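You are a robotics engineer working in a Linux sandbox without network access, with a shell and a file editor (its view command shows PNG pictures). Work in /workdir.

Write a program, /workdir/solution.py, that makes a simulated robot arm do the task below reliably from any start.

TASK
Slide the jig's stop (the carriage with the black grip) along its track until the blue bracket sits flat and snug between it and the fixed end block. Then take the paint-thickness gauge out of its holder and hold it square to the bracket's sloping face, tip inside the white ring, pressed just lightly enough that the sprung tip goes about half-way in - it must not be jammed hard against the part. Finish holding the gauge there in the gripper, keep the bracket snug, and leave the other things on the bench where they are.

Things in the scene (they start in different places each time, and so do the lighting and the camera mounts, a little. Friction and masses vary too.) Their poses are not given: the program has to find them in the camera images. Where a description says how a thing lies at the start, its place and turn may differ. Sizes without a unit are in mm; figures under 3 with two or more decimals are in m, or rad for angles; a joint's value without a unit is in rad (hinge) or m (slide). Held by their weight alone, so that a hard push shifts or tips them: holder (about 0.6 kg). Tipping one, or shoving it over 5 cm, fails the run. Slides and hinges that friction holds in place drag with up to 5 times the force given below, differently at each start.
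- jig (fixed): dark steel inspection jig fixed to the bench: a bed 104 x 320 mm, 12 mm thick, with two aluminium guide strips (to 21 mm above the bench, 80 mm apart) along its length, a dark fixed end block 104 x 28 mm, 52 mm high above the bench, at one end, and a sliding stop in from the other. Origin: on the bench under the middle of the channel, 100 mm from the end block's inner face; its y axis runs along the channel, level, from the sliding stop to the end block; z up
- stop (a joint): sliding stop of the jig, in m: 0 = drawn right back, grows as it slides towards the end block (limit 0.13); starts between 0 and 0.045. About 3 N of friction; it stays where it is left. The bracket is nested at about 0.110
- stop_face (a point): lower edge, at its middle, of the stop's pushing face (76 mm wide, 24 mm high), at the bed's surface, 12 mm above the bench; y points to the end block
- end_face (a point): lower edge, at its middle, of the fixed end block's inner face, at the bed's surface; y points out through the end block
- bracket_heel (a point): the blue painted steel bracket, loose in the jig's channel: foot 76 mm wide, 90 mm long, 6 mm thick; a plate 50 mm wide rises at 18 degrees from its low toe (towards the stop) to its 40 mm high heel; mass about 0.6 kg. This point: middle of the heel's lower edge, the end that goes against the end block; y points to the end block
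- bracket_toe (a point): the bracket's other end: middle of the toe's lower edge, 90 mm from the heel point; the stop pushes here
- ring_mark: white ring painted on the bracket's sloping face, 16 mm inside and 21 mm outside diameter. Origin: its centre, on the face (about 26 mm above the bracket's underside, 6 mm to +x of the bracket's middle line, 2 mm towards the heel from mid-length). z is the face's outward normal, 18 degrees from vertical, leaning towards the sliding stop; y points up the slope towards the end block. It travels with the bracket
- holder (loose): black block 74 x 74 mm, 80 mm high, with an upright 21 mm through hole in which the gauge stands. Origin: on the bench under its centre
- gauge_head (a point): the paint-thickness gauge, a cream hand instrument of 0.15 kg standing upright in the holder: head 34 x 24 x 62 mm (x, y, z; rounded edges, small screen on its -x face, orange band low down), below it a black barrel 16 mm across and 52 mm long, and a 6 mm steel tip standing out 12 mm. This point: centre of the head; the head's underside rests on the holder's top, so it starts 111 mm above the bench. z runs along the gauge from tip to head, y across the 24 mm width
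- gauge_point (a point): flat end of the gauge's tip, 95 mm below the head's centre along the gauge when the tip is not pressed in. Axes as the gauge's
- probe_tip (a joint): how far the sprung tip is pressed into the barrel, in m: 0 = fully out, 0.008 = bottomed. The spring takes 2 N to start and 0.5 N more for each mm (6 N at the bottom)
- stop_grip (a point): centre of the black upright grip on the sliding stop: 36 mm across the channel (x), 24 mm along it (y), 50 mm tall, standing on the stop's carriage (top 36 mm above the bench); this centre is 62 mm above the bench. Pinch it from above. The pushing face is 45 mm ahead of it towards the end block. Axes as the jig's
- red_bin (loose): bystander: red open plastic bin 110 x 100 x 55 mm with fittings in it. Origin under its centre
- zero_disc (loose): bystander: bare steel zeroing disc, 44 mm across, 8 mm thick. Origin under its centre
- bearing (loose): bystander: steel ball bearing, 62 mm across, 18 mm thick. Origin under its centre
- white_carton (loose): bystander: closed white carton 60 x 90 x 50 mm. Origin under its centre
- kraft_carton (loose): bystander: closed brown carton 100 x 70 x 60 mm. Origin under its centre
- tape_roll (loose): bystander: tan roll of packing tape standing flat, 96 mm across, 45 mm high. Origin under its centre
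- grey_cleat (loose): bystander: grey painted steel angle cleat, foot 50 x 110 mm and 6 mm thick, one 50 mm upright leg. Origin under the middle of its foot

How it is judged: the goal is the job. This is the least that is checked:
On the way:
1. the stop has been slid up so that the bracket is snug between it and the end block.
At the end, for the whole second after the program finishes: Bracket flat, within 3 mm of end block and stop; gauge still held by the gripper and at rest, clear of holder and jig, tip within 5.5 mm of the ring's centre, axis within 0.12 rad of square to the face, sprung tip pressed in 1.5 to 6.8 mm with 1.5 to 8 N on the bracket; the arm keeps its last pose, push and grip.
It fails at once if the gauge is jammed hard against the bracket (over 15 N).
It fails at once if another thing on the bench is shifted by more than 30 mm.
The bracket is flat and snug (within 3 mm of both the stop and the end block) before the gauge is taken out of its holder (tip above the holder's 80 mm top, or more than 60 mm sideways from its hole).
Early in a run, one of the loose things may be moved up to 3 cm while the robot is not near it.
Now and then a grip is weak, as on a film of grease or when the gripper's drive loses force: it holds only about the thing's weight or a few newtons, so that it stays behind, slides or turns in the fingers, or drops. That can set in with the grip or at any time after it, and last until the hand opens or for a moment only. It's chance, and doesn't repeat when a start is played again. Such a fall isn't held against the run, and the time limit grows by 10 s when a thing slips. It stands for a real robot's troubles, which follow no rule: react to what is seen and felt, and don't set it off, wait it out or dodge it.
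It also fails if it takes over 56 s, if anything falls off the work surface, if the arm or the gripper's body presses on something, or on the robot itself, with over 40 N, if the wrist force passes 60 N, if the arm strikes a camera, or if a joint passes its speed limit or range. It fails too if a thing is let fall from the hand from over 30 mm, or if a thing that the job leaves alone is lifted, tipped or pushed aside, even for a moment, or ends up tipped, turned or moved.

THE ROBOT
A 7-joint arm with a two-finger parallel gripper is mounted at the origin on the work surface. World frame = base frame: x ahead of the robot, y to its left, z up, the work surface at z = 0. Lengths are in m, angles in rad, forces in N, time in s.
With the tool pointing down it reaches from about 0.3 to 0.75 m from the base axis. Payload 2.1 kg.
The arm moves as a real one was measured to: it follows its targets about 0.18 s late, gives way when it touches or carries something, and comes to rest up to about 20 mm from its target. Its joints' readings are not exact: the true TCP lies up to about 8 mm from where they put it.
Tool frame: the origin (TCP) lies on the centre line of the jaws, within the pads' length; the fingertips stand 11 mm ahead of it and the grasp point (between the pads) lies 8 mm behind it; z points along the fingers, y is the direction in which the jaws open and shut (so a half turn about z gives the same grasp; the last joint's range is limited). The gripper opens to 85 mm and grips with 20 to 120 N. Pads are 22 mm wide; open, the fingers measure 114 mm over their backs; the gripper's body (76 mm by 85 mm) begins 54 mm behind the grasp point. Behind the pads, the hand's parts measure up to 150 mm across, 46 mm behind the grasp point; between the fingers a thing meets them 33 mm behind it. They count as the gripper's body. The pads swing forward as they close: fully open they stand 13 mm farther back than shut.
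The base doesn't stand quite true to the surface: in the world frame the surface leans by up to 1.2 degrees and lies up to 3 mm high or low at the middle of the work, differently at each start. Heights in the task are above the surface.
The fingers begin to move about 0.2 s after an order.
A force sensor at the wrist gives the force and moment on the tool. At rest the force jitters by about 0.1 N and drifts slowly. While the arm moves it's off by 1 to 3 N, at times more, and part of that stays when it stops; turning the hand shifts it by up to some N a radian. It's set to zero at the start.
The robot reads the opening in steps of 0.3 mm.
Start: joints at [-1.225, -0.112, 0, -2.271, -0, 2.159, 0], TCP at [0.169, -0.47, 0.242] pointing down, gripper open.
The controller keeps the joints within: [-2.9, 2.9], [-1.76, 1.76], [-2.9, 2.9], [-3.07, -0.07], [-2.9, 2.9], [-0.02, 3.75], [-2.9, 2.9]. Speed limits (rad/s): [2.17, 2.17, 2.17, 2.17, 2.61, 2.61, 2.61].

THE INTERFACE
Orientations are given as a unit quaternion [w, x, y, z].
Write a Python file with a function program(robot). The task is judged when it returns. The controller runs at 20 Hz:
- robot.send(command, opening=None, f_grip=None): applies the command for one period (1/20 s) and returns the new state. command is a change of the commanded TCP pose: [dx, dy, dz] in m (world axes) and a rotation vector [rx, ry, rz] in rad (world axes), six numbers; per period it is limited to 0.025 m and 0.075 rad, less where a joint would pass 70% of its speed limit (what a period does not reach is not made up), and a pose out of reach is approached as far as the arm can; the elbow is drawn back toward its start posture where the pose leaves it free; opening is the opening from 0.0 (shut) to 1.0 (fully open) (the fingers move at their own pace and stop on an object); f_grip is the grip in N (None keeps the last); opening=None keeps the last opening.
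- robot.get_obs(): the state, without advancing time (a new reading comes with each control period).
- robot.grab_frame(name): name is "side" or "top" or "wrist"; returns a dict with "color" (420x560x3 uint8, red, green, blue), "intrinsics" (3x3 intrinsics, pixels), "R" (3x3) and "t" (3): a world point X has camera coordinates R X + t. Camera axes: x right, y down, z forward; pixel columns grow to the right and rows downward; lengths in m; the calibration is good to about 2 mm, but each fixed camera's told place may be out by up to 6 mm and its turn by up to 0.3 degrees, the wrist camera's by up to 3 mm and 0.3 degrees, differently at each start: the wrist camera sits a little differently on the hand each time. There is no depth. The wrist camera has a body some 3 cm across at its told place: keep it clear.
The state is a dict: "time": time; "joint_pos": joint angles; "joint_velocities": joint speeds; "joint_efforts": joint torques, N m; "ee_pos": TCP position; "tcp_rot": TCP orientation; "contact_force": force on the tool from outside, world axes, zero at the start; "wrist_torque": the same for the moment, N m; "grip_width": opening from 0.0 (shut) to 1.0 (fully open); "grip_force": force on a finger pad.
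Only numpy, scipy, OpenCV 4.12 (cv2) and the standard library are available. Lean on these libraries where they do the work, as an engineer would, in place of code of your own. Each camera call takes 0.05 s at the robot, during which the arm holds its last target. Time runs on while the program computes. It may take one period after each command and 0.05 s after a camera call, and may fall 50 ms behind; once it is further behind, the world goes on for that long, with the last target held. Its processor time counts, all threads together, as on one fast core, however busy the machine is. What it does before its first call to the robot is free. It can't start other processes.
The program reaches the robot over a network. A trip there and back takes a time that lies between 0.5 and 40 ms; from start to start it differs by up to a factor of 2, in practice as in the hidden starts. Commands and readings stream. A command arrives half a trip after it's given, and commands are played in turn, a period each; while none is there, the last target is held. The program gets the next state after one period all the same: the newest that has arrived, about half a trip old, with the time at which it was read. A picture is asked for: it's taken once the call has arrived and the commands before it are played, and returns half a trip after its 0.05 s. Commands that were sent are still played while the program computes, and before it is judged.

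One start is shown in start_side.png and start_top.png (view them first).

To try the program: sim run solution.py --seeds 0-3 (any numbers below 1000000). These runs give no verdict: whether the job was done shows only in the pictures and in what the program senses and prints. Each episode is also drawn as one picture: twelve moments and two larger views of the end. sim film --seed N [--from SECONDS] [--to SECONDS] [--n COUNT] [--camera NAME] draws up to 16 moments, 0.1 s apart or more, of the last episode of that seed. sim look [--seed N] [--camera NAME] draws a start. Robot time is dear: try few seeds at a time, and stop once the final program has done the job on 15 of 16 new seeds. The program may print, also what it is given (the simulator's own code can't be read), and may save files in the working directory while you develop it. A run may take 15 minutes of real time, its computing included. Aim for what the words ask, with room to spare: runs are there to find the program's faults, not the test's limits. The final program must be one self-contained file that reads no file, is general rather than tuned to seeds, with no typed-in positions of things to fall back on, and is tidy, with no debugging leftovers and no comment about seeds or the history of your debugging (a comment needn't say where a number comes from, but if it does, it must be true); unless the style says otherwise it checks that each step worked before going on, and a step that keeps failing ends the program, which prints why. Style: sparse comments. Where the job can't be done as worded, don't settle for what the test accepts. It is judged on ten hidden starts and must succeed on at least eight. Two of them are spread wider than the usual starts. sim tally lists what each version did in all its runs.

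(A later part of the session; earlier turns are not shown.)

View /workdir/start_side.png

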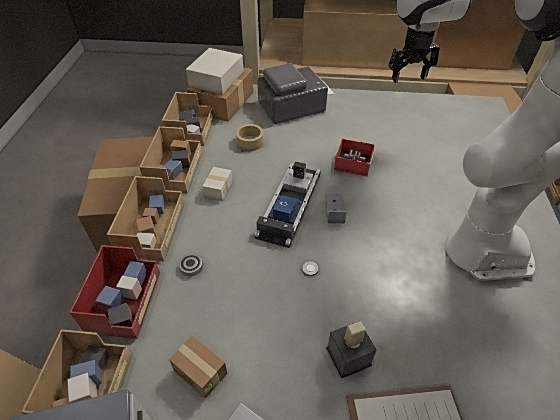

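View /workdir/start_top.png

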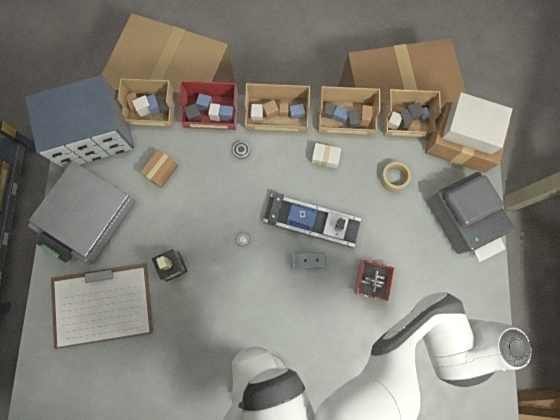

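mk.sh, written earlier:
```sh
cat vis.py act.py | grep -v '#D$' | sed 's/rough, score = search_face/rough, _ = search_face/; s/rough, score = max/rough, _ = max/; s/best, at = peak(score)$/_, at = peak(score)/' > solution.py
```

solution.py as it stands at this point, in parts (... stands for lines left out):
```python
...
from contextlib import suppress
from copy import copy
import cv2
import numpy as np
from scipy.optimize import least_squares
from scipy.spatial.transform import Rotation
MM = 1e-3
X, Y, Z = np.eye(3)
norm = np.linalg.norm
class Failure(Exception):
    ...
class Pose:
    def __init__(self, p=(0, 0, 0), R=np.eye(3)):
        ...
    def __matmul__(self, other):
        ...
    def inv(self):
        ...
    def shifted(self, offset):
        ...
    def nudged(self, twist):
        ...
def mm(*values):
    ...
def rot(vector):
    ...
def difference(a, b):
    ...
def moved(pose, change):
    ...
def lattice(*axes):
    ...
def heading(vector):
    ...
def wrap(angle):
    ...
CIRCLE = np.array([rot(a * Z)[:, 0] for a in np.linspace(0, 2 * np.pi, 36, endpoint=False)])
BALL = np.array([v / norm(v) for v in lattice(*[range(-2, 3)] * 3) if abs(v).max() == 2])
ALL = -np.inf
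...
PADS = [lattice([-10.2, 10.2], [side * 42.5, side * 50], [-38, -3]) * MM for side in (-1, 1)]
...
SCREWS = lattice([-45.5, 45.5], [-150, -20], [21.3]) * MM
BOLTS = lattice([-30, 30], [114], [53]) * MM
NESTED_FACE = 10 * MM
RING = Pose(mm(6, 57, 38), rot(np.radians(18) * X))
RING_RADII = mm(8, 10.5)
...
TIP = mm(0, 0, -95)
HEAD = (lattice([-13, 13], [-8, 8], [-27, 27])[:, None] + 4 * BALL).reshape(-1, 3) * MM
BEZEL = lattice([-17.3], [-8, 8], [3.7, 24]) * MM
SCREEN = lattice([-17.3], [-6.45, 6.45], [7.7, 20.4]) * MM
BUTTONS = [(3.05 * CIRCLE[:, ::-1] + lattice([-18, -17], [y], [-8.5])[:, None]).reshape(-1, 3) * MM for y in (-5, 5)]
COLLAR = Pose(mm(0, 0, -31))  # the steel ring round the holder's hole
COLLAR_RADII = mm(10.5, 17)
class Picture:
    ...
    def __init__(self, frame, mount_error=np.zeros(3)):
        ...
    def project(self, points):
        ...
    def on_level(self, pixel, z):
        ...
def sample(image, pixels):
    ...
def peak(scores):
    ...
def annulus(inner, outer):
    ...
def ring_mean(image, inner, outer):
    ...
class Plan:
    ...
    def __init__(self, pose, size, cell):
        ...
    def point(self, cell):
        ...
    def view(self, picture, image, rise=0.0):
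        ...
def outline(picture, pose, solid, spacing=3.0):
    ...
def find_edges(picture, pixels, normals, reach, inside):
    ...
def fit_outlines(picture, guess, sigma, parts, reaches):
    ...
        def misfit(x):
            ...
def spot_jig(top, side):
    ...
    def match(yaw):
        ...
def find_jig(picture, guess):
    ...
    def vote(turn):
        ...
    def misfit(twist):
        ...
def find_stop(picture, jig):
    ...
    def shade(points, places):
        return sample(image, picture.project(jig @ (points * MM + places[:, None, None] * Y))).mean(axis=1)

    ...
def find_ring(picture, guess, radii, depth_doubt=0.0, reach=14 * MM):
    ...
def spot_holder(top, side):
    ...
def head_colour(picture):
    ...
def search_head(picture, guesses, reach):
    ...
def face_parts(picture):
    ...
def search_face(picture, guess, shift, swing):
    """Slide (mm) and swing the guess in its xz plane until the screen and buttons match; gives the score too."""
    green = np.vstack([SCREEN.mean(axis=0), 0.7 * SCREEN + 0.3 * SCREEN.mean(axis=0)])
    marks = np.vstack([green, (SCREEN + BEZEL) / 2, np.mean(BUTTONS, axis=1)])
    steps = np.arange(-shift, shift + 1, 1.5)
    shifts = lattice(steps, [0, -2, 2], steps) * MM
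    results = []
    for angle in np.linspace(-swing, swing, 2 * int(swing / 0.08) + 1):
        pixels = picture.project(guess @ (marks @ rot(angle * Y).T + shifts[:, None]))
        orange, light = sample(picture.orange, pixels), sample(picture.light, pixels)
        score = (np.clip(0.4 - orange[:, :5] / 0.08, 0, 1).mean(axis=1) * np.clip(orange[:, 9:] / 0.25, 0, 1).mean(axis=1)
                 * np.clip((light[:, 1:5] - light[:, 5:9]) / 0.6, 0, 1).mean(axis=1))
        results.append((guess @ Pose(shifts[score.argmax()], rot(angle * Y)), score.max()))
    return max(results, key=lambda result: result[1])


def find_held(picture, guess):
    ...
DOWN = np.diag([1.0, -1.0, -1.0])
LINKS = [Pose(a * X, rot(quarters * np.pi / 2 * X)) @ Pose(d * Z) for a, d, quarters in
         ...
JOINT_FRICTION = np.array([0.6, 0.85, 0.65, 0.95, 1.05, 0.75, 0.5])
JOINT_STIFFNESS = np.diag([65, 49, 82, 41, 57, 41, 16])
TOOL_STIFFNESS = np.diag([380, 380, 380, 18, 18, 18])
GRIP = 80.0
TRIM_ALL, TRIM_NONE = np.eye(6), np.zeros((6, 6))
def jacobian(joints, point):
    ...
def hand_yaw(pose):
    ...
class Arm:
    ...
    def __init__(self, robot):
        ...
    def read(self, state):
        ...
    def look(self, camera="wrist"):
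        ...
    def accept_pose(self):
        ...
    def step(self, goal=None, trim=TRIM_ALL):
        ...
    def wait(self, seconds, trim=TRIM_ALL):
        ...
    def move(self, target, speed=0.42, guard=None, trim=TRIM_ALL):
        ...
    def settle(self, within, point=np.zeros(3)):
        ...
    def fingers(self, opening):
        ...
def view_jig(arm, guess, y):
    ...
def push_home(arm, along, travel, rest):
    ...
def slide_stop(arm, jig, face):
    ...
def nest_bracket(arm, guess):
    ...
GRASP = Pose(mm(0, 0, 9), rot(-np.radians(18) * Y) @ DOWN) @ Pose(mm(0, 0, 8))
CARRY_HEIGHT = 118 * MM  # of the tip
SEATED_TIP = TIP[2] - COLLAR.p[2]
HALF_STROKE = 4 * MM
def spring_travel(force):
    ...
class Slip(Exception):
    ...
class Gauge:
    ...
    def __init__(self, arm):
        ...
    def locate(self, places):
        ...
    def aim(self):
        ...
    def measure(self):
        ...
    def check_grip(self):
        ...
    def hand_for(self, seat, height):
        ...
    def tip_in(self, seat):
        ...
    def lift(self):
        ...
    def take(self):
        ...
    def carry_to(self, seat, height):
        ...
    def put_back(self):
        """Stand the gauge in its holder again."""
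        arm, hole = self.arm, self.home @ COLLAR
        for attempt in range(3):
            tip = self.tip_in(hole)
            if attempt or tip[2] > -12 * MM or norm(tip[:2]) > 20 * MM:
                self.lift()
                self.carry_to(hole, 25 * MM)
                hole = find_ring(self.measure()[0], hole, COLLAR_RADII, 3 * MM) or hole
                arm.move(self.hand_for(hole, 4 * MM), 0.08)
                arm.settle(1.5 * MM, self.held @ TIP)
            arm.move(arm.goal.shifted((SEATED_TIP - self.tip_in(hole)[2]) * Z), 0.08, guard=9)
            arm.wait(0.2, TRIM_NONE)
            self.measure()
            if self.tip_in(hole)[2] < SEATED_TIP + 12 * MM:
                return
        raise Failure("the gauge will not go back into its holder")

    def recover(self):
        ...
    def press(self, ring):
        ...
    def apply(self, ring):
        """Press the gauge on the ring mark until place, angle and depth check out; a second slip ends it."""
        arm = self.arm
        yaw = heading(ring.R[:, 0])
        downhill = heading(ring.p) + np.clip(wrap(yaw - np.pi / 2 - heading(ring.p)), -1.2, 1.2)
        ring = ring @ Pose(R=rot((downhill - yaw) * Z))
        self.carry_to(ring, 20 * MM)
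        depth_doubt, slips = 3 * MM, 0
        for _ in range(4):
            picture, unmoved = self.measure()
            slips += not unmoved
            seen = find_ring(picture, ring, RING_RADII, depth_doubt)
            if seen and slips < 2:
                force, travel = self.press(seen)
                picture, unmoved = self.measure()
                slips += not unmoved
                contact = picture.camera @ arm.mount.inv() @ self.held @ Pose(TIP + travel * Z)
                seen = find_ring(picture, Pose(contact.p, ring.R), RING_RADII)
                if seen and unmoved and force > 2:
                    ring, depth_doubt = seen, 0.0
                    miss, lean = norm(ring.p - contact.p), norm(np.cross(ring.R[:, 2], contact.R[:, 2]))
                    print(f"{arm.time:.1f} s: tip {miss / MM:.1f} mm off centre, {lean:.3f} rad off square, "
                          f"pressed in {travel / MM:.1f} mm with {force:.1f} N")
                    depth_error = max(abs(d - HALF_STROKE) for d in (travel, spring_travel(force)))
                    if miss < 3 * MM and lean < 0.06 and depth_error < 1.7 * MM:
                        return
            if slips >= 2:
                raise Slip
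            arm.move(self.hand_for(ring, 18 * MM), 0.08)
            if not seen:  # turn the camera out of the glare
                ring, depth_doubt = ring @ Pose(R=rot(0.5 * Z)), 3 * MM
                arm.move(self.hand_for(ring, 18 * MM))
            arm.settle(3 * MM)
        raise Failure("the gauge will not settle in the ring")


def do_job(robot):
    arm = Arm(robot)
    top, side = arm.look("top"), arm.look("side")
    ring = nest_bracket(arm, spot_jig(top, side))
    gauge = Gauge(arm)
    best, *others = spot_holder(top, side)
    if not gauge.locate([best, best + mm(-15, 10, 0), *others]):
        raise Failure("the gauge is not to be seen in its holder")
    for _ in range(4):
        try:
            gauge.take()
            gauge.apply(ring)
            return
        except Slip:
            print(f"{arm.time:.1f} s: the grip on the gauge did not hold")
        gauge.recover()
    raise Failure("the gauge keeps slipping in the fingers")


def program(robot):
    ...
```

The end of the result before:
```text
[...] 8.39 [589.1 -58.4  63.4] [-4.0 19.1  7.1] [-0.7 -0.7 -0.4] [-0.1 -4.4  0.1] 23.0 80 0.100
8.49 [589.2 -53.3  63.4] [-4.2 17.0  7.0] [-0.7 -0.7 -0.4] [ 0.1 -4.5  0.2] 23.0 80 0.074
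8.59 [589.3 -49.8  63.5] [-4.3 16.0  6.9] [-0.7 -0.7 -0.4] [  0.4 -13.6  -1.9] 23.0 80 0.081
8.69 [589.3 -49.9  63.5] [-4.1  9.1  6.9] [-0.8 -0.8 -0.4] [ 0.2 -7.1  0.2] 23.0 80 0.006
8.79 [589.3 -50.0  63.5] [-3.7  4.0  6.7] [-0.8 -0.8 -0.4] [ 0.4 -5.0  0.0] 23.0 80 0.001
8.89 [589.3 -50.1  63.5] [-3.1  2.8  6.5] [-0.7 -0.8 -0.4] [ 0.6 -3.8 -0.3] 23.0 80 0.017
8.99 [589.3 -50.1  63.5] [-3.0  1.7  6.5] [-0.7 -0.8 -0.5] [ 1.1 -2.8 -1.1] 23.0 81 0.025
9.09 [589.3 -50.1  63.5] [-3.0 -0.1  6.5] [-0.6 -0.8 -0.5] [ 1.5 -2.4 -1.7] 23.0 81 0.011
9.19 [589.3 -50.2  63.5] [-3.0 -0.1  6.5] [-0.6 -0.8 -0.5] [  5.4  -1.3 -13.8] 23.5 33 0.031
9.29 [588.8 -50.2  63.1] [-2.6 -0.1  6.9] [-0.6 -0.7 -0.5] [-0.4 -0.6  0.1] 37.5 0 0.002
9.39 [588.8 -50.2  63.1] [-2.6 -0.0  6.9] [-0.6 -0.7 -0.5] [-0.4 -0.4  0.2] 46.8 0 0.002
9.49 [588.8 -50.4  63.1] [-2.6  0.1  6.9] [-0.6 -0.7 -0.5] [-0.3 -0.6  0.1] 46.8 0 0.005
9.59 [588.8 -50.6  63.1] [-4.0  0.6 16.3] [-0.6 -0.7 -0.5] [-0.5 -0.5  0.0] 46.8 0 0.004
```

```bash
cd /workdir; python3 - <<'E'
s=open('act.py').read()
a="            arm.move(arm.goal.shifted((SEATED_TIP - self.tip_in(hole)[2]) * Z), 0.08, guard=9)\n            arm.wait(0.2, TRIM_NONE)\n"
assert a in s
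s=s.replace(a,"            descent = (hole.inv() @ arm.goal @ self.held @ TIP)[2] - SEATED_TIP\n            arm.move(arm.goal.shifted(-descent * Z), 0.08, guard=9)\n            arm.wait(0.35, TRIM_NONE)\n")
s=s.replace("    for _ in range(4):\n        try:","    for _ in range(5):\n        try:")
open('act.py','w').write(s)
s=open('vis.py').read()
a=".mean(axis=1) * np.clip(orange[:, 9:]";assert a in s
s=s.replace(a,".mean(axis=1)\n                 * np.clip(orange[:, 9:]")
open('vis.py','w').write(s)
E
sh mk.sh; sed -n '345,$p' solution.py; awk 'length>120' solution.py; sim run solution.py --seeds 200-204 | grep -v printed
```

```text
        results.append((Pose(picture.on_level(picture.project(guess.p) + at - slack, guess.p[2]), guess.R), best))
    return max(results, key=lambda result: result[1])


def face_parts(picture):
    light, orange = 1.6 * picture.light, 5 * picture.orange
    return [(BEZEL, -light, ALL), (SCREEN, light, ALL)] + [(button, orange, ALL) for button in BUTTONS]


def search_face(picture, guess, shift, swing):
    """Slide (mm) and swing the guess in its xz plane until the screen and buttons match; gives the score too."""
    green = np.vstack([SCREEN.mean(axis=0), 0.7 * SCREEN + 0.3 * SCREEN.mean(axis=0)])
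    marks = np.vstack([green, (SCREEN + BEZEL) / 2, np.mean(BUTTONS, axis=1)])
    steps = np.arange(-shift, shift + 1, 1.5)
    shifts = lattice(steps, [0, -2, 2], steps) * MM
    results = []
    for angle in np.linspace(-swing, swing, 2 * int(swing / 0.08) + 1):
        pixels = picture.project(guess @ (marks @ rot(angle * Y).T + shifts[:, None]))
        orange, light = sample(picture.orange, pixels), sample(picture.light, pixels)
        score = (np.clip(0.4 - orange[:, :5] / 0.08, 0, 1).mean(axis=1)
                 * np.clip(orange[:, 9:] / 0.25, 0, 1).mean(axis=1)
                 * np.clip((light[:, 1:5] - light[:, 5:9]) / 0.6, 0, 1).mean(axis=1))
        results.append((guess @ Pose(shifts[score.argmax()], rot(angle * Y)), score.max()))
    return max(results, key=lambda result: result[1])


def find_held(picture, guess):
    """Pose of the gauge between the pads, where it can only slide and swing, or None."""
    sigma = np.r_[mm(8, 2, 8), 0.004, 0.15, 0.004]
    best, best_share = None, 0.55
    for shift, swing in ((0, 0), (7.5, 0.09), (30, 0.8)):
        rough, _ = search_face(picture, guess, shift, swing)
        held, share = fit_outlines(picture, rough, sigma, face_parts(picture), (7, 3, 2))
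        if share > best_share:
            best, best_share = held, share
        if share > 0.85:
            break
    return best


# ---------------------------------------------------------------- the arm

DOWN = np.diag([1.0, -1.0, -1.0])
LINKS = [Pose(a * X, rot(quarters * np.pi / 2 * X)) @ Pose(d * Z) for a, d, quarters in
         [(0, 0.333, 0), (0, 0, -1), (0, 0.316, 1), (0.0825, 0, 1), (-0.0825, 0.384, -1), (0, 0, 1), (0.088, 0, 1)]]
JOINT_FRICTION = np.array([0.6, 0.85, 0.65, 0.95, 1.05, 0.75, 0.5])
JOINT_STIFFNESS = np.diag([65, 49, 82, 41, 57, 41, 16])
TOOL_STIFFNESS = np.diag([380, 380, 380, 18, 18, 18])
GRIP = 80.0
TRIM_ALL, TRIM_NONE = np.eye(6), np.zeros((6, 6))


def jacobian(joints, point):
    frame, columns = Pose(), []
    for link, angle in zip(LINKS, joints):
        frame = frame @ link @ Pose(R=rot(angle * Z))
        columns.append(np.r_[np.cross(frame.R[:, 2], point - frame.p), frame.R[:, 2]])
    return np.transpose(columns)


def hand_yaw(pose):
    """The hand's yaw, unwrapped so that turning from one to another stays within the last joint's range."""
    return heading(pose.p) + wrap(heading(pose.R[:, 1]) + np.pi / 2 - heading(pose.p))


class Arm:
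    """Follows goal poses, leaning against the joints' friction and trimming out the error that is left."""

    def __init__(self, robot):
        self.robot = robot
        self.read(robot.get_obs())
        self.sent, self.lean = self.pose, np.zeros(7)
        self.offset, self.trim = np.zeros(6), np.zeros(6)
        self.accept_pose()
        self.opening = 1.0
        picture = Picture(robot.grab_frame("wrist"))
        pads, share = fit_outlines(picture, self.pose, np.r_[mm(4, 4, 3), 0, 0, 0],
                                   [(pad, -2 * picture.light, -13 * MM) for pad in PADS], (13, 6, 3))
        error = pads.p - self.pose.p
        if share < 0.5 or norm(error) > 6 * MM:
            error = np.zeros(3)
        self.mount_error = error @ picture.camera.R
        self.mount = self.pose.inv() @ picture.camera.shifted(-error)

    def read(self, state):
        self.time, self.joints, self.force = state["time"], state["joint_pos"], np.array(state["contact_force"])
        self.pose = Pose(state["ee_pos"], Rotation.from_quat(state["tcp_rot"], scalar_first=True).as_matrix())
        self.width, self.squeeze = state["grip_width"] * 85 * MM, state["grip_force"]

    def look(self, camera="wrist"):
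        return Picture(self.robot.grab_frame(camera), self.mount_error * (camera == "wrist"))

    def accept_pose(self):
        """Make the present pose the goal without changing the command."""
        self.trim += difference(self.sent, self.pose) - self.offset
        self.offset = difference(self.sent, self.pose)
        self.goal = self.due = self.pose
        self.pending, self.pace = [self.pose] * 3, np.zeros(6)

    def step(self, goal=None, trim=TRIM_ALL):
        goal = goal or self.goal
        pace = difference(goal, self.goal)
        correction = 0.07 * np.clip(trim @ difference(self.due, self.pose), -0.02, 0.02)
        correction /= 1 + norm(goal.p - self.due.p) / (10 * MM)
        self.trim += correction
        J = jacobian(self.joints, self.pose.p)
        self.lean = np.clip(self.lean + np.linalg.pinv(J) @ (pace + 3 * correction) / 0.005, -1, 1)
        stiffness = JOINT_STIFFNESS + J.T @ TOOL_STIFFNESS @ J
        self.offset = self.trim + J @ np.linalg.solve(stiffness, JOINT_FRICTION * self.lean)
        self.offset[:3] += np.clip(3 * (pace - self.pace)[:3], -7 * MM, 7 * MM)  # inertia
        change = difference(moved(goal, self.offset), self.sent)
        change /= max(1, norm(change[:3]) / 0.0245, norm(change[3:]) / 0.074)
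        self.goal, self.pace, self.sent = goal, pace, moved(self.sent, change)
        self.read(self.robot.send(change, self.opening, GRIP))
        self.pending.append(goal)
        self.due = moved(self.due, 0.38 * difference(self.pending.pop(0), self.due))  # the goal, as late as the arm

    def wait(self, seconds, trim=TRIM_ALL):
        """Gives the mean force meanwhile."""
        forces = []
        for _ in range(round(seconds * 20)):
            self.step(trim=trim)
            forces.append(self.force)
        return np.mean(forces, axis=0)

    def move(self, target, speed=0.42, guard=None, trim=TRIM_ALL):
        """False if the force changed by more than `guard` on the way."""
        start, rest = self.goal, self.force
        turn = hand_yaw(target) - hand_yaw(start)
        change = difference(Pose(target.p, rot(-turn * Z) @ target.R), start)
        length = norm(change[:3])
        wrist_turn = abs(turn - heading(target.p) + heading(start.p)) + 2 * norm(change[3:])
        seconds = max(1.57 * length / speed, np.sqrt(6 * length), 1.2 * abs(turn), wrist_turn)
        for share in (1 - np.cos(np.linspace(0, np.pi, int(seconds * 20) + 3)[1:])) / 2:
            goal = moved(start, share * change)
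            self.step(Pose(goal.p, rot(share * turn * Z) @ goal.R), trim)
            if guard and norm(self.force - rest) > guard:
                self.step(self.pose, TRIM_NONE)
                return False
        return True

    def settle(self, within, point=np.zeros(3)):
        self.wait(0.3)
        for _ in range(24):
            before = self.pose @ point
            self.step()
            if norm(self.pose @ point - self.goal @ point) < within and norm(self.pose @ point - before) < 0.5 * MM:
                break

    def fingers(self, opening):
        self.opening = opening
        self.wait(0.35, TRIM_NONE)
        for _ in range(15):
            width = self.width
            self.wait(0.1, TRIM_NONE)
            if abs(self.width - width) < 0.5 * MM:
                break
        self.accept_pose()


# ---------------------------------------------------------------- nesting the bracket

def view_jig(arm, guess, y):
    for x, z in ((15, 200), (35, 225), (0, 180)):
        arm.move(guess @ Pose(mm(x, y, z), DOWN))
        arm.settle(10 * MM)
        picture = arm.look()
        jig = find_jig(picture, guess)
        if jig:
            return jig, picture
    raise Failure("the wrist camera cannot make out the jig")


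def push_home(arm, along, travel, rest):
    """Slide the gripped stop, yielding sideways, until the push rises well above its drag."""
    start, drags = arm.pose.p, []
    for _ in range(160):
        force = arm.force - rest
        push = -force @ along
        left = travel - (arm.pose.p - start) @ along
        if left > 3 * MM:
            drags.append(push)
        drag = np.median(drags[-8:]) if len(drags) > 8 else np.inf
        if push > 33 or norm(force) > 42 or (left < 2 * MM and push > drag + 8):
            break
        arm.trim[:3] += 0.06 * MM * (force + push * along)
        arm.step(arm.goal.shifted(along * np.clip(left / 8, 1.3 * MM, 4 * MM)), TRIM_NONE)
    arm.move(arm.goal.shifted(along * ((arm.pose.p - arm.goal.p) @ along + 3 * MM)), trim=TRIM_NONE)


def slide_stop(arm, jig, face):
    grasp = jig @ Pose(mm(0, -45, 60) + face * Y, DOWN)
    arm.opening = 0.7
    arm.move(grasp.shifted(60 * MM * Z))
    arm.settle(6 * MM)
    grasp = grasp.shifted(jig.R[:, 1] * np.clip(find_stop(arm.look(), jig) - face, -5 * MM, 5 * MM))
    if arm.move(grasp, 0.13, guard=12):
        arm.settle(4 * MM)
        rest = arm.force
        arm.fingers(0.0)
        if abs(arm.width - 24 * MM) < 5 * MM:
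            push_home(arm, jig.R[:, 1], NESTED_FACE - face, rest)
        arm.fingers(0.55)
    arm.opening = 1.0
    arm.move(arm.goal.shifted(45 * MM * Z))


def nest_bracket(arm, guess):
    """Gives the pose of the ring mark once the bracket is seen to be snug."""
    jig, picture = view_jig(arm, guess, -45)
    face = find_stop(picture, jig)
    for _ in range(3):
        slide_stop(arm, jig, face)
        jig, picture = view_jig(arm, jig, -10)
        face, ring = find_stop(picture, jig), find_ring(picture, jig @ RING, RING_RADII)
        print(f"{arm.time:.1f} s: stop seen {(NESTED_FACE - face) / MM:.1f} mm short of the nested place")
        if abs(NESTED_FACE - face) < 2 * MM and ring and norm(ring.p - jig @ RING.p) < 3.5 * MM:
            return ring
    raise Failure("the bracket will not sit snug")


# ---------------------------------------------------------------- handling the gauge

# The hand leans by the face's slope: its camera then sees the gauge's screen and tip, and it ends nearly upright.
GRASP = Pose(mm(0, 0, 9), rot(-np.radians(18) * Y) @ DOWN) @ Pose(mm(0, 0, 8))
CARRY_HEIGHT = 118 * MM  # of the tip
SEATED_TIP = TIP[2] - COLLAR.p[2]
HALF_STROKE = 4 * MM


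def spring_travel(force):
    return (force - 2.0) / 0.5 * MM


class Slip(Exception):
    """The grip on the gauge is weak or lost."""


class Gauge:
    """Knows where the gauge stands in its holder (`home`) and how it lies in the hand (`held`)."""

    def __init__(self, arm):
        self.arm, self.home, self.held = arm, None, None

    def locate(self, places):
        """Look straight down on each place until the standing gauge is found."""
        for place in places:
            yaw = heading(place) / 3
            self.arm.move(Pose(place, rot(yaw * Z)) @ Pose(mm(45, 14, 95), DOWN))
            self.arm.settle(10 * MM)
            picture = self.arm.look()
            guesses = [Pose(place, rot(a * Z)) for a in yaw + np.radians(np.arange(-90, 90, 10))]
            rough, score = search_head(picture, guesses, 55 * MM)
            home, share = fit_outlines(picture, rough, np.r_[mm(10, 10, 4), 0, 0, 0.2],
                                       [(HEAD, head_colour(picture), ALL)], (8, 4, 2.5))
            if score > 0.3 and share > 0.5:
                self.home = home
                return True
        return False

    def aim(self):
        """Hover over the standing gauge, the camera on its screen's side, and measure it from there."""
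        for turn, height in ((0, 50), (0, 65), (np.pi, 65)):
            guess = self.home @ Pose(R=rot(turn * Z))
            self.arm.move((guess @ GRASP).shifted(height * MM * Z))
            self.arm.settle(5 * MM)
            picture = self.arm.look()
            rough, _ = max((search_face(picture, guess @ Pose(y * Y), 12, 0) for y in mm(-9, -3, 3, 9)),
                           key=lambda result: result[1])
            home, share = fit_outlines(picture, rough, np.r_[mm(5, 5, 5), 0.01, 0.01, 0.05],
                                       face_parts(picture), (5, 3, 2))
            if share > 0.65:
                self.home = Pose(home.p, rot(heading(home.R[:, 0]) * Z))
                return
        raise Failure("the gauge's screen is not to be seen over the holder")

    def measure(self):
        """Measure the gauge in the hand; gives the picture, and whether it lies as it did."""
        for _ in range(3):
            if self.arm.width < 15 * MM:
                self.held = None
                raise Slip
            picture = self.arm.look()
            in_tool_frame = copy(picture)
            in_tool_frame.camera = self.arm.mount
            held = find_held(in_tool_frame, self.held)
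            if held:
                unmoved = norm(held @ HEAD - self.held @ HEAD, axis=1).max() < 2 * MM
                self.held = held
                return picture, unmoved
            self.arm.wait(0.2, TRIM_NONE)
        raise Failure("the wrist camera cannot make out the gauge in the fingers")

    def check_grip(self):
        self.arm.wait(0.2)
        _, unmoved = self.measure()
        if not unmoved or self.arm.squeeze < GRIP / 2:
            raise Slip

    def hand_for(self, seat, height):
        """Hand pose that puts the gauge on the z axis of `seat`, its tip `height` above it."""
        return seat @ Pose(height * Z - TIP) @ self.held.inv()

    def tip_in(self, seat):
        return seat.inv() @ self.arm.pose @ self.held @ TIP

    def lift(self):
        self.arm.move(self.arm.goal.shifted((CARRY_HEIGHT - (self.arm.goal @ self.held @ TIP)[2]) * Z), 0.16)

    def take(self):
        arm = self.arm
        for _ in range(2):
            self.aim()
            arm.opening = 0.7
            if arm.move(self.home @ GRASP, 0.13, guard=10):
                break
        else:
            raise Failure("the hand keeps meeting something on its way down to the gauge")
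        arm.settle(2.5 * MM)
        arm.fingers(0.0)
        self.held = GRASP.inv()
        self.measure()
        arm.move(arm.goal.shifted(25 * MM * Z))
        self.check_grip()
        self.lift()
        self.check_grip()

    def carry_to(self, seat, height):
        self.arm.move(self.hand_for(seat, height).shifted((CARRY_HEIGHT - (seat @ (height * Z))[2]) * Z))
        for _ in range(2):
            self.measure()
            if self.arm.move(self.hand_for(seat, height), 0.16, guard=7):
                self.arm.settle(4 * MM, self.held @ TIP)
                return
            self.lift()
        raise Failure("the gauge keeps meeting something on its way down")

    def put_back(self):
        """Stand the gauge in its holder again."""
        arm, hole = self.arm, self.home @ COLLAR
        for attempt in range(3):
            tip = self.tip_in(hole)
            if attempt or tip[2] > -12 * MM or norm(tip[:2]) > 20 * MM:
                self.lift()
                self.carry_to(hole, 25 * MM)
                hole = find_ring(self.measure()[0], hole, COLLAR_RADII, 3 * MM) or hole
                arm.move(self.hand_for(hole, 4 * MM), 0.08)
                arm.settle(1.5 * MM, self.held @ TIP)
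            descent = (hole.inv() @ arm.goal @ self.held @ TIP)[2] - SEATED_TIP
            arm.move(arm.goal.shifted(-descent * Z), 0.08, guard=9)
            arm.wait(0.35, TRIM_NONE)
            self.measure()
            if self.tip_in(hole)[2] < SEATED_TIP + 12 * MM:
                return
        raise Failure("the gauge will not go back into its holder")

    def recover(self):
        """After a slip, get back to an open hand over the standing gauge."""
        arm = self.arm
        if self.held:
            with suppress(Slip):
                self.put_back()
        arm.fingers(1.0)
        if not self.held:
            arm.move(arm.goal.shifted(max(0.0, 0.21 - arm.goal.p[2]) * Z))
            if not self.locate([self.home.p]):
                raise Failure("the gauge fell from the fingers and is not standing in its holder")
        self.held = None

    def press(self, ring):
        """Feed the gauge along its axis until force and travel say the tip is half in; gives both."""
        arm, normal = self.arm, ring.R[:, 2]
        arm.move(self.hand_for(ring, 7 * MM), 0.06)
        arm.settle(1.5 * MM, self.held @ TIP)
        sideways = TRIM_ALL.copy()
        sideways[:3, :3] -= np.outer(normal, normal)
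        rest, force, touch, depth = arm.wait(0.25), 0.0, 0.0, 0.0
        for _ in range(120):
            feed = np.clip(0.16 * (HALF_STROKE - depth), 0.15 * MM, 0.55 * MM)
            arm.step(arm.goal.shifted(-feed * normal), sideways)
            force += 0.6 * ((arm.force - rest) @ normal - force)
            height = self.tip_in(ring)[2]
            if force < 1.4:
                touch = height
            depth = (touch - height + spring_travel(force)) / 2
            if depth > HALF_STROKE - 0.5 * MM or height < -14 * MM:
                break
        arm.wait(0.3, TRIM_NONE)
        force = (arm.wait(0.3, TRIM_NONE) - rest) @ normal
        return force, touch - self.tip_in(ring)[2]

    def apply(self, ring):
        """Press the gauge on the ring mark until place, angle and depth check out; a second slip ends it."""
        arm = self.arm
        yaw = heading(ring.R[:, 0])
        downhill = heading(ring.p) + np.clip(wrap(yaw - np.pi / 2 - heading(ring.p)), -1.2, 1.2)
        ring = ring @ Pose(R=rot((downhill - yaw) * Z))
        self.carry_to(ring, 20 * MM)
        depth_doubt, slips = 3 * MM, 0
        for _ in range(4):
            picture, unmoved = self.measure()
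            slips += not unmoved
            seen = find_ring(picture, ring, RING_RADII, depth_doubt)
            if seen and slips < 2:
                force, travel = self.press(seen)
                picture, unmoved = self.measure()
                slips += not unmoved
                contact = picture.camera @ arm.mount.inv() @ self.held @ Pose(TIP + travel * Z)
                seen = find_ring(picture, Pose(contact.p, ring.R), RING_RADII)
                if seen and unmoved and force > 2:
                    ring, depth_doubt = seen, 0.0
                    miss, lean = norm(ring.p - contact.p), norm(np.cross(ring.R[:, 2], contact.R[:, 2]))
                    print(f"{arm.time:.1f} s: tip {miss / MM:.1f} mm off centre, {lean:.3f} rad off square, "
                          f"pressed in {travel / MM:.1f} mm with {force:.1f} N")
                    depth_error = max(abs(d - HALF_STROKE) for d in (travel, spring_travel(force)))
                    if miss < 3 * MM and lean < 0.06 and depth_error < 1.7 * MM:
                        return
            if slips >= 2:
                raise Slip
            arm.move(self.hand_for(ring, 18 * MM), 0.08)
            if not seen:  # turn the camera out of the glare
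                ring, depth_doubt = ring @ Pose(R=rot(0.5 * Z)), 3 * MM
                arm.move(self.hand_for(ring, 18 * MM))
            arm.settle(3 * MM)
        raise Failure("the gauge will not settle in the ring")


def do_job(robot):
    arm = Arm(robot)
    top, side = arm.look("top"), arm.look("side")
    ring = nest_bracket(arm, spot_jig(top, side))
    gauge = Gauge(arm)
    best, *others = spot_holder(top, side)
    if not gauge.locate([best, best + mm(-15, 10, 0), *others]):
        raise Failure("the gauge is not to be seen in its holder")
    for _ in range(5):
        try:
            gauge.take()
            gauge.apply(ring)
            return
        except Slip:
            print(f"{arm.time:.1f} s: the grip on the gauge did not hold")
        gauge.recover()
    raise Failure("the gauge keeps slipping in the fingers")


def program(robot):
    try:
        do_job(robot)
        print("Done: holding the gauge on the ring mark")
    except Failure as failure:
        print(f"Stopped: {failure}")
seed 200: ran (29.38 s, 0.17 s of it while the program computed)
  peaks (forces smoothed over 0.04 s; joint_speed as a share of its limit): {'wrist_N': 14.17, 'joint_speed': 0.44}
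    12.3 s: stop seen 0.3 mm short of the nested place
    28.0 s: tip 0.7 mm off centre, 0.001 rad off square, pressed in 3.4 mm with 3.9 N
    Done: holding the gauge on the ring mark
seed 201: ran (28.38 s, 0.17 s of it while the program computed)
  peaks (forces smoothed over 0.04 s; joint_speed as a share of its limit): {'wrist_N': 22.64, 'joint_speed': 0.53}
    11.9 s: stop seen 0.6 mm short of the nested place
    27.0 s: tip 0.7 mm off centre, 0.004 rad off square, pressed in 3.6 mm with 3.9 N
    Done: holding the gauge on the ring mark
seed 202: ran (28.47 s, 0.17 s of it while the program computed)
  peaks (forces smoothed over 0.04 s; joint_speed as a share of its limit): {'wrist_N': 22.6, 'joint_speed': 0.42}
    12.4 s: stop seen 0.4 mm short of the nested place
    27.1 s: tip 0.8 mm off centre, 0.003 rad off square, pressed in 3.4 mm with 4.0 N
    Done: holding the gauge on the ring mark
seed 203: ran (28.18 s, 0.17 s of it while the program computed)
  peaks (forces smoothed over 0.04 s; joint_speed as a share of its limit): {'wrist_N': 16.9, 'joint_speed': 0.42}
    11.5 s: stop seen 0.5 mm short of the nested place
    26.8 s: tip 0.6 mm off centre, 0.004 rad off square, pressed in 3.7 mm with 4.2 N
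    Done: holding the gauge on the ring mark
seed 204: ran (33.63 s, 0.14 s of it while the program computed)
  peaks (forces smoothed over 0.04 s; joint_speed as a share of its limit): {'wrist_N': 10.94, 'joint_speed': 0.44}
    11.0 s: stop seen 0.7 mm short of the nested place
    18.3 s: the grip on the gauge did not hold
    32.2 s: tip 1.5 mm off centre, 0.004 rad off square, pressed in 3.2 mm with 4.1 N
    Done: holding the gauge on the ring mark
seed 200 drawn, picture: /workdir/pics/film_54_200.png
seed 201 drawn, picture: /workdir/pics/film_54_201.png
seed 202 drawn, picture: /workdir/pics/film_54_202.png
seed 203 drawn, picture: /workdir/pics/film_54_203.png
seed 204 drawn, picture: /workdir/pics/film_54_204.png
5 run
```

```bash
cd /workdir; sim run solution.py --seeds 205-210 | grep -v printed
```

```text
seed 205: ran (33.27 s, 0.17 s of it while the program computed)
  peaks (forces smoothed over 0.04 s; joint_speed as a share of its limit): {'wrist_N': 21.19, 'joint_speed': 0.39}
    12.1 s: stop seen 0.6 mm short of the nested place
    18.1 s: the grip on the gauge did not hold
    31.9 s: tip 1.0 mm off centre, 0.003 rad off square, pressed in 3.8 mm with 3.9 N
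    Done: holding the gauge on the ring mark
seed 206: ran (30.31 s, 0.17 s of it while the program computed)
  peaks (forces smoothed over 0.04 s; joint_speed as a share of its limit): {'wrist_N': 23.42, 'joint_speed': 0.38}
    12.4 s: stop seen 0.4 mm short of the nested place
    28.9 s: tip 1.0 mm off centre, 0.001 rad off square, pressed in 3.5 mm with 4.0 N
    Done: holding the gauge on the ring mark
seed 207: ran (28.97 s, 0.17 s of it while the program computed)
  peaks (forces smoothed over 0.04 s; joint_speed as a share of its limit): {'wrist_N': 18.81, 'joint_speed': 0.42}
    11.8 s: stop seen 0.5 mm short of the nested place
    27.6 s: tip 0.7 mm off centre, 0.002 rad off square, pressed in 3.9 mm with 4.1 N
    Done: holding the gauge on the ring mark
seed 208: ran (28.57 s, 0.16 s of it while the program computed)
  peaks (forces smoothed over 0.04 s; joint_speed as a share of its limit): {'wrist_N': 18.78, 'joint_speed': 0.49}
    12.3 s: stop seen 0.9 mm short of the nested place
    27.2 s: tip 1.2 mm off centre, 0.004 rad off square, pressed in 3.9 mm with 3.8 N
    Done: holding the gauge on the ring mark
seed 209: ran (29.63 s, 0.16 s of it while the program computed)
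  peaks (forces smoothed over 0.04 s; joint_speed as a share of its limit): {'wrist_N': 21.96, 'joint_speed': 0.49}
    12.5 s: stop seen 0.5 mm short of the nested place
    28.2 s: tip 0.8 mm off centre, 0.005 rad off square, pressed in 3.9 mm with 3.9 N
    Done: holding the gauge on the ring mark
seed 210: ran (27.16 s, 0.16 s of it while the program computed)
  peaks (forces smoothed over 0.04 s; joint_speed as a share of its limit): {'wrist_N': 19.26, 'joint_speed': 0.4}
    11.2 s: stop seen 0.9 mm short of the nested place
    25.8 s: tip 0.7 mm off centre, 0.004 rad off square, pressed in 3.5 mm with 3.7 N
    Done: holding the gauge on the ring mark
seed 205 drawn, picture: /workdir/pics/film_60_205.png
seed 206 drawn, picture: /workdir/pics/film_60_206.png
seed 207 drawn, picture: /workdir/pics/film_60_207.png
seed 208 drawn, picture: /workdir/pics/film_60_208.png
seed 209 drawn, picture: /workdir/pics/film_60_209.png
seed 210 drawn, picture: /workdir/pics/film_60_210.png
6 run
```

```bash
cd /workdir; sim run solution.py --seeds 211-215 | grep -v printed; sim tally; python3 - <<'E'
import cv2,glob,numpy as np
I=[cv2.imread(glob.glob(f'pics/film_*_{s}.png')[0]) for s in range(200,216)]
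A=[cv2.putText(i[690:1010,130:530].copy(),str(200+k),(5,22),0,.7,(0,0,255),2) for k,i in enumerate(I)]
cv2.imwrite('m.png',np.vstack([np.hstack(A[r:r+4]) for r in range(0,16,4)]))
B=[np.hstack([i[:225,:300],i[450:675,900:]]) for i in I]+[np.zeros((225,600,3),np.uint8)]*2
cv2.imwrite('m2.png',np.vstack([np.hstack(B[r:r+3]) for r in range(0,18,3)]))
E
```

View /workdir/m.png

View /workdir/m2.png

```text
seed 211: ran (29.13 s, 0.17 s of it while the program computed)
  peaks (forces smoothed over 0.04 s; joint_speed as a share of its limit): {'wrist_N': 20.25, 'joint_speed': 0.37}
    12.7 s: stop seen 0.7 mm short of the nested place
    27.7 s: tip 1.3 mm off centre, 0.004 rad off square, pressed in 3.6 mm with 3.8 N
    Done: holding the gauge on the ring mark
seed 212: ran (28.87 s, 0.17 s of it while the program computed)
  peaks (forces smoothed over 0.04 s; joint_speed as a share of its limit): {'wrist_N': 22.73, 'joint_speed': 0.42}
    12.1 s: stop seen 0.2 mm short of the nested place
    27.5 s: tip 2.1 mm off centre, 0.013 rad off square, pressed in 3.4 mm with 3.9 N
    Done: holding the gauge on the ring mark
seed 213: ran (29.44 s, 0.17 s of it while the program computed)
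  peaks (forces smoothed over 0.04 s; joint_speed as a share of its limit): {'wrist_N': 18.32, 'joint_speed': 0.34}
    12.2 s: stop seen 1.1 mm short of the nested place
    28.1 s: tip 0.8 mm off centre, 0.002 rad off square, pressed in 3.9 mm with 3.8 N
    Done: holding the gauge on the ring mark
seed 214: ran (30.88 s, 0.17 s of it while the program computed)
  peaks (forces smoothed over 0.04 s; joint_speed as a share of its limit): {'wrist_N': 22.53, 'joint_speed': 0.58}
    11.7 s: stop seen 0.6 mm short of the nested place
    29.5 s: tip 2.2 mm off centre, 0.002 rad off square, pressed in 3.6 mm with 4.0 N
    Done: holding the gauge on the ring mark
seed 215: ran (30.81 s, 0.15 s of it while the program computed)
  peaks (forces smoothed over 0.04 s; joint_speed as a share of its limit): {'wrist_N': 23.35, 'joint_speed': 0.48}
    12.3 s: stop seen 0.4 mm short of the nested place
    29.4 s: tip 1.8 mm off centre, 0.005 rad off square, pressed in 3.7 mm with 4.0 N
    Done: holding the gauge on the ring mark
seed 211 drawn, picture: /workdir/pics/film_65_211.png
seed 212 drawn, picture: /workdir/pics/film_65_212.png
seed 213 drawn, picture: /workdir/pics/film_65_213.png
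seed 214 drawn, picture: /workdir/pics/film_65_214.png
seed 215 drawn, picture: /workdir/pics/film_65_215.png
5 run
version 1, p0.py: 2 runs, on seeds 0-1; peak wrist force 0 N, highest fall 0 mm, largest shift of a thing to be left alone 0 mm
version 2, p0.py: 16 runs, on seeds 0-15; peak wrist force 0 N, highest fall 0 mm, largest shift of a thing to be left alone 0 mm
version 3, p1.py: 2 runs, on seeds 0-1; peak wrist force 2 N, highest fall 0 mm, largest shift of a thing to be left alone 0 mm
version 4, dev.py: 2 runs, on seeds 0-1; peak wrist force 21 N, highest fall 0 mm, largest shift of a thing to be left alone 0 mm
version 5, dev.py: 4 runs, on seeds 2-5; peak wrist force 23 N, highest fall 0 mm, largest shift of a thing to be left alone 0 mm
version 6, dev.py: 8 runs, on seeds 6-13; peak wrist force 23 N, highest fall 0 mm, largest shift of a thing to be left alone 0 mm
version 7, dev_inject.py: 2 runs, on seeds 14-15; peak wrist force 23 N, highest fall 0 mm, largest shift of a thing to be left alone 0 mm
version 8, solution.py: 11 runs, on seeds 100-110; peak wrist force 23 N, highest fall 2 mm, largest shift of a thing to be left alone 0 mm
version 9, dev.py: 2 runs, on seeds 106,109; peak wrist force 13 N, highest fall 0 mm, largest shift of a thing to be left alone 0 mm
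version 10, solution.py as it stands: 16 runs, on seeds 200-215; peak wrist force 23 N, highest fall 0 mm, largest shift of a thing to be left alone 0 mm
```

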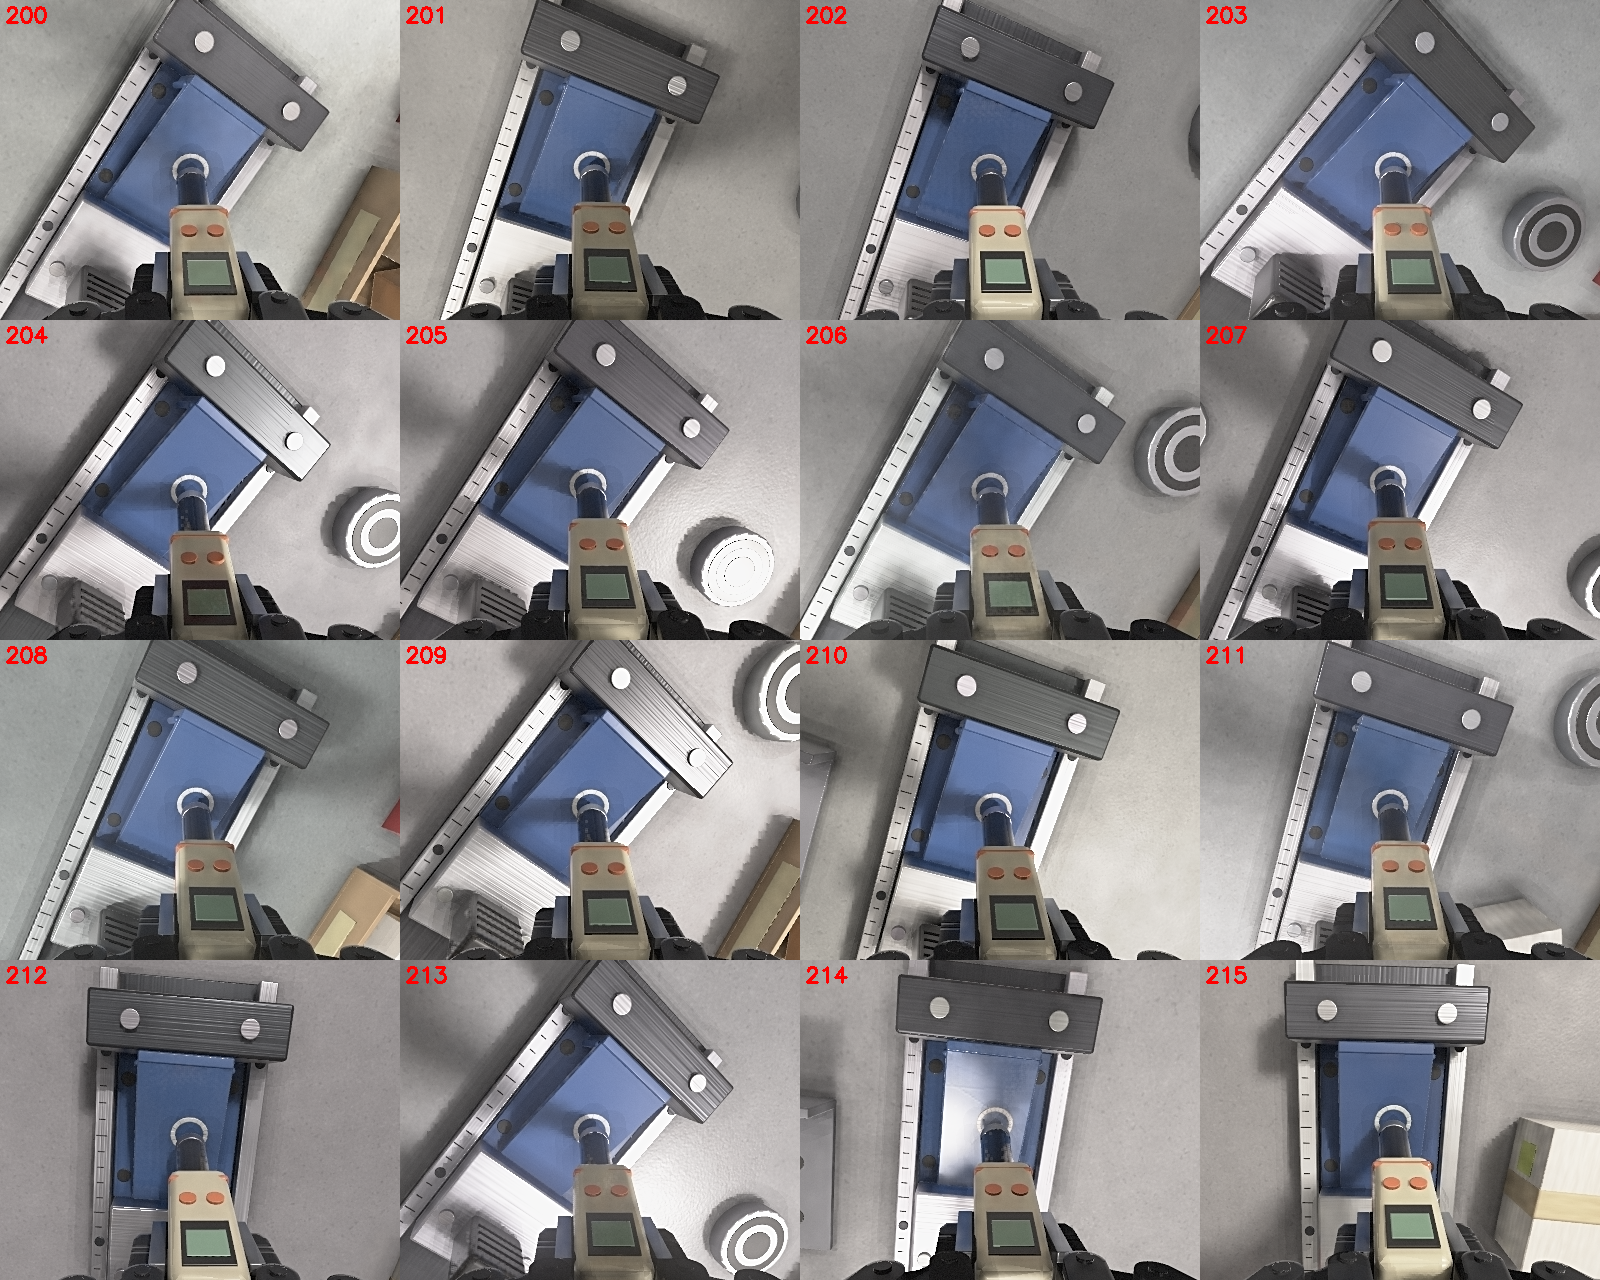

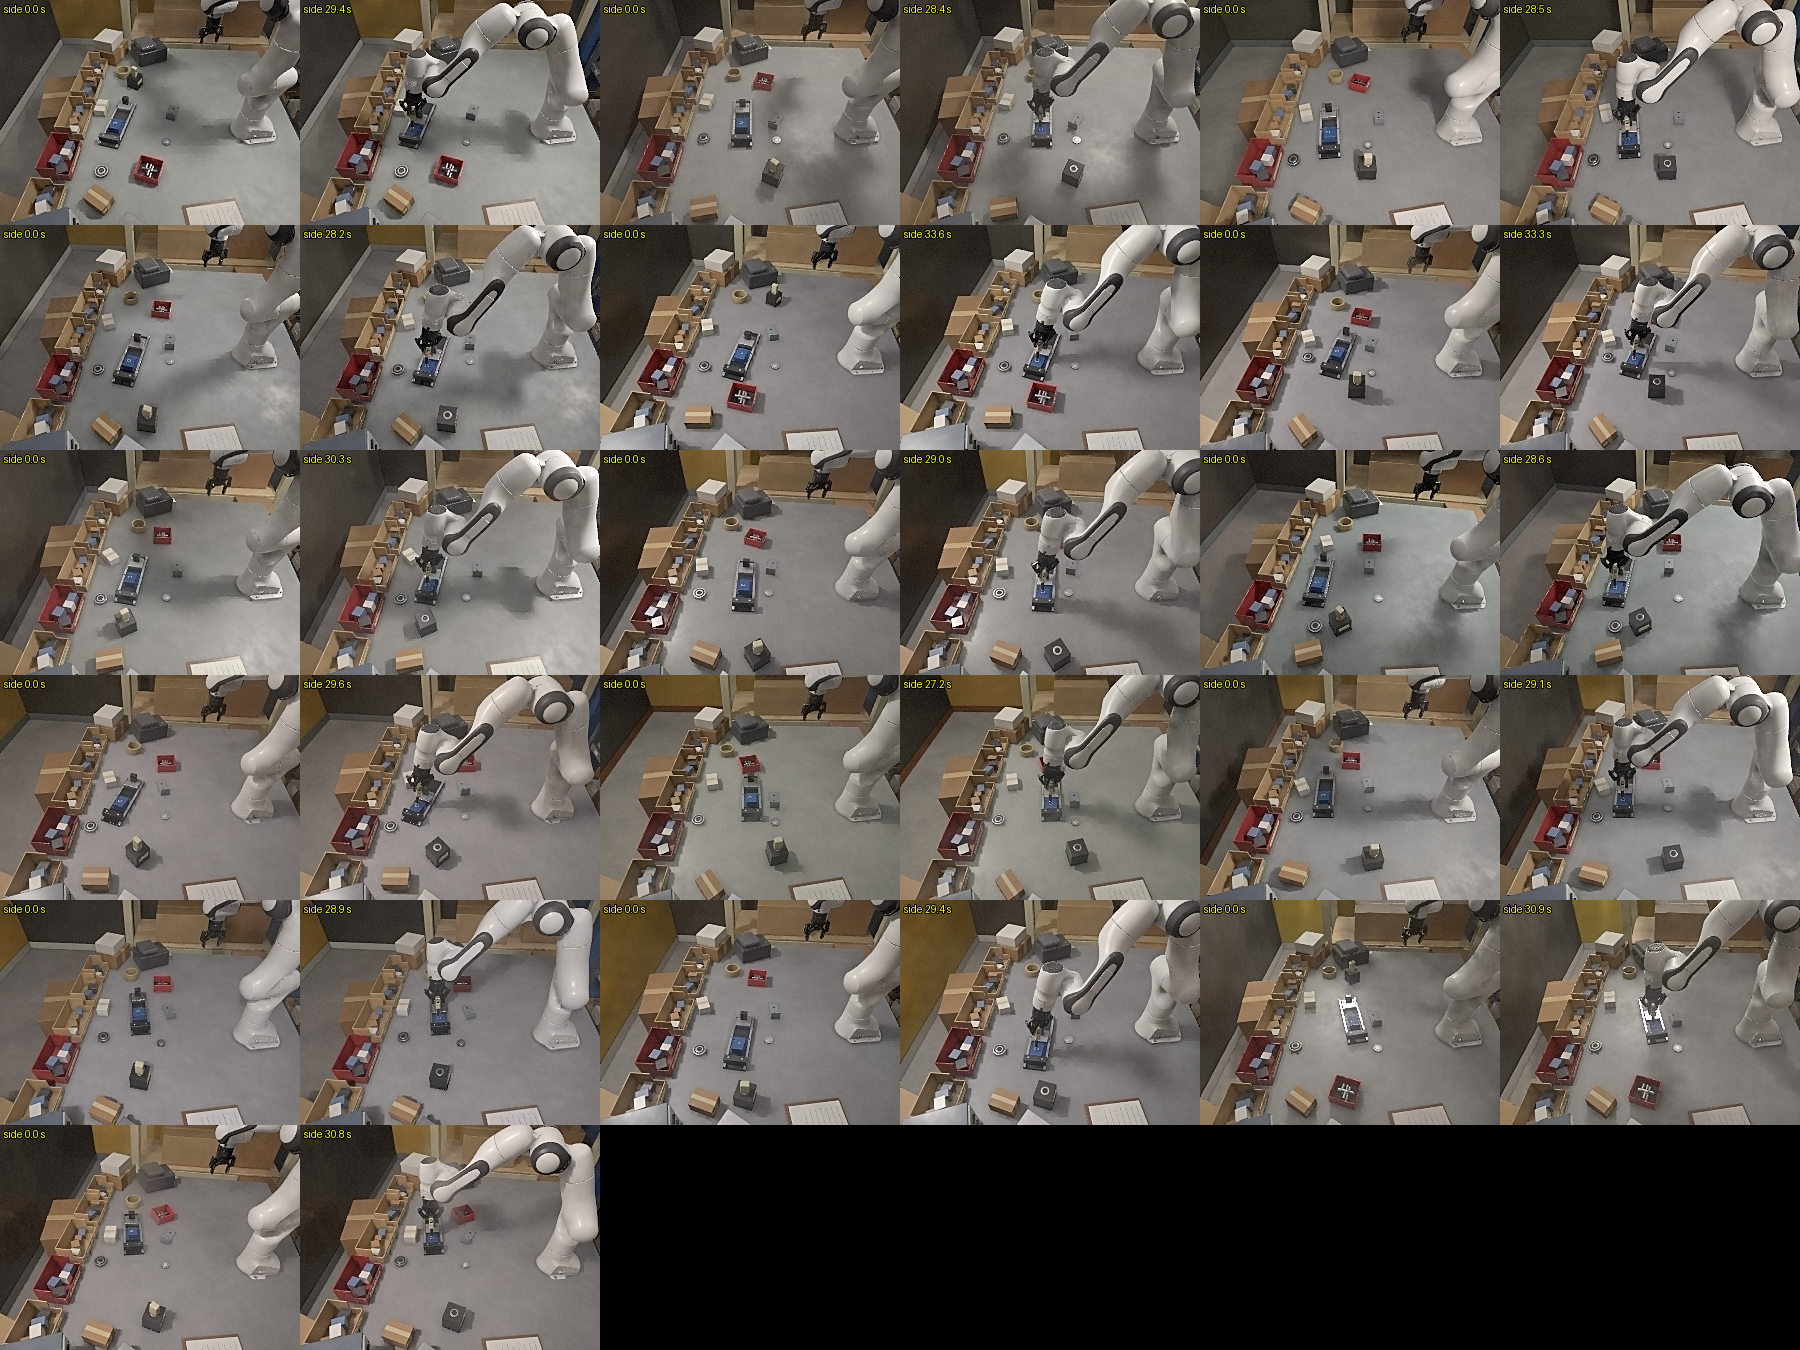

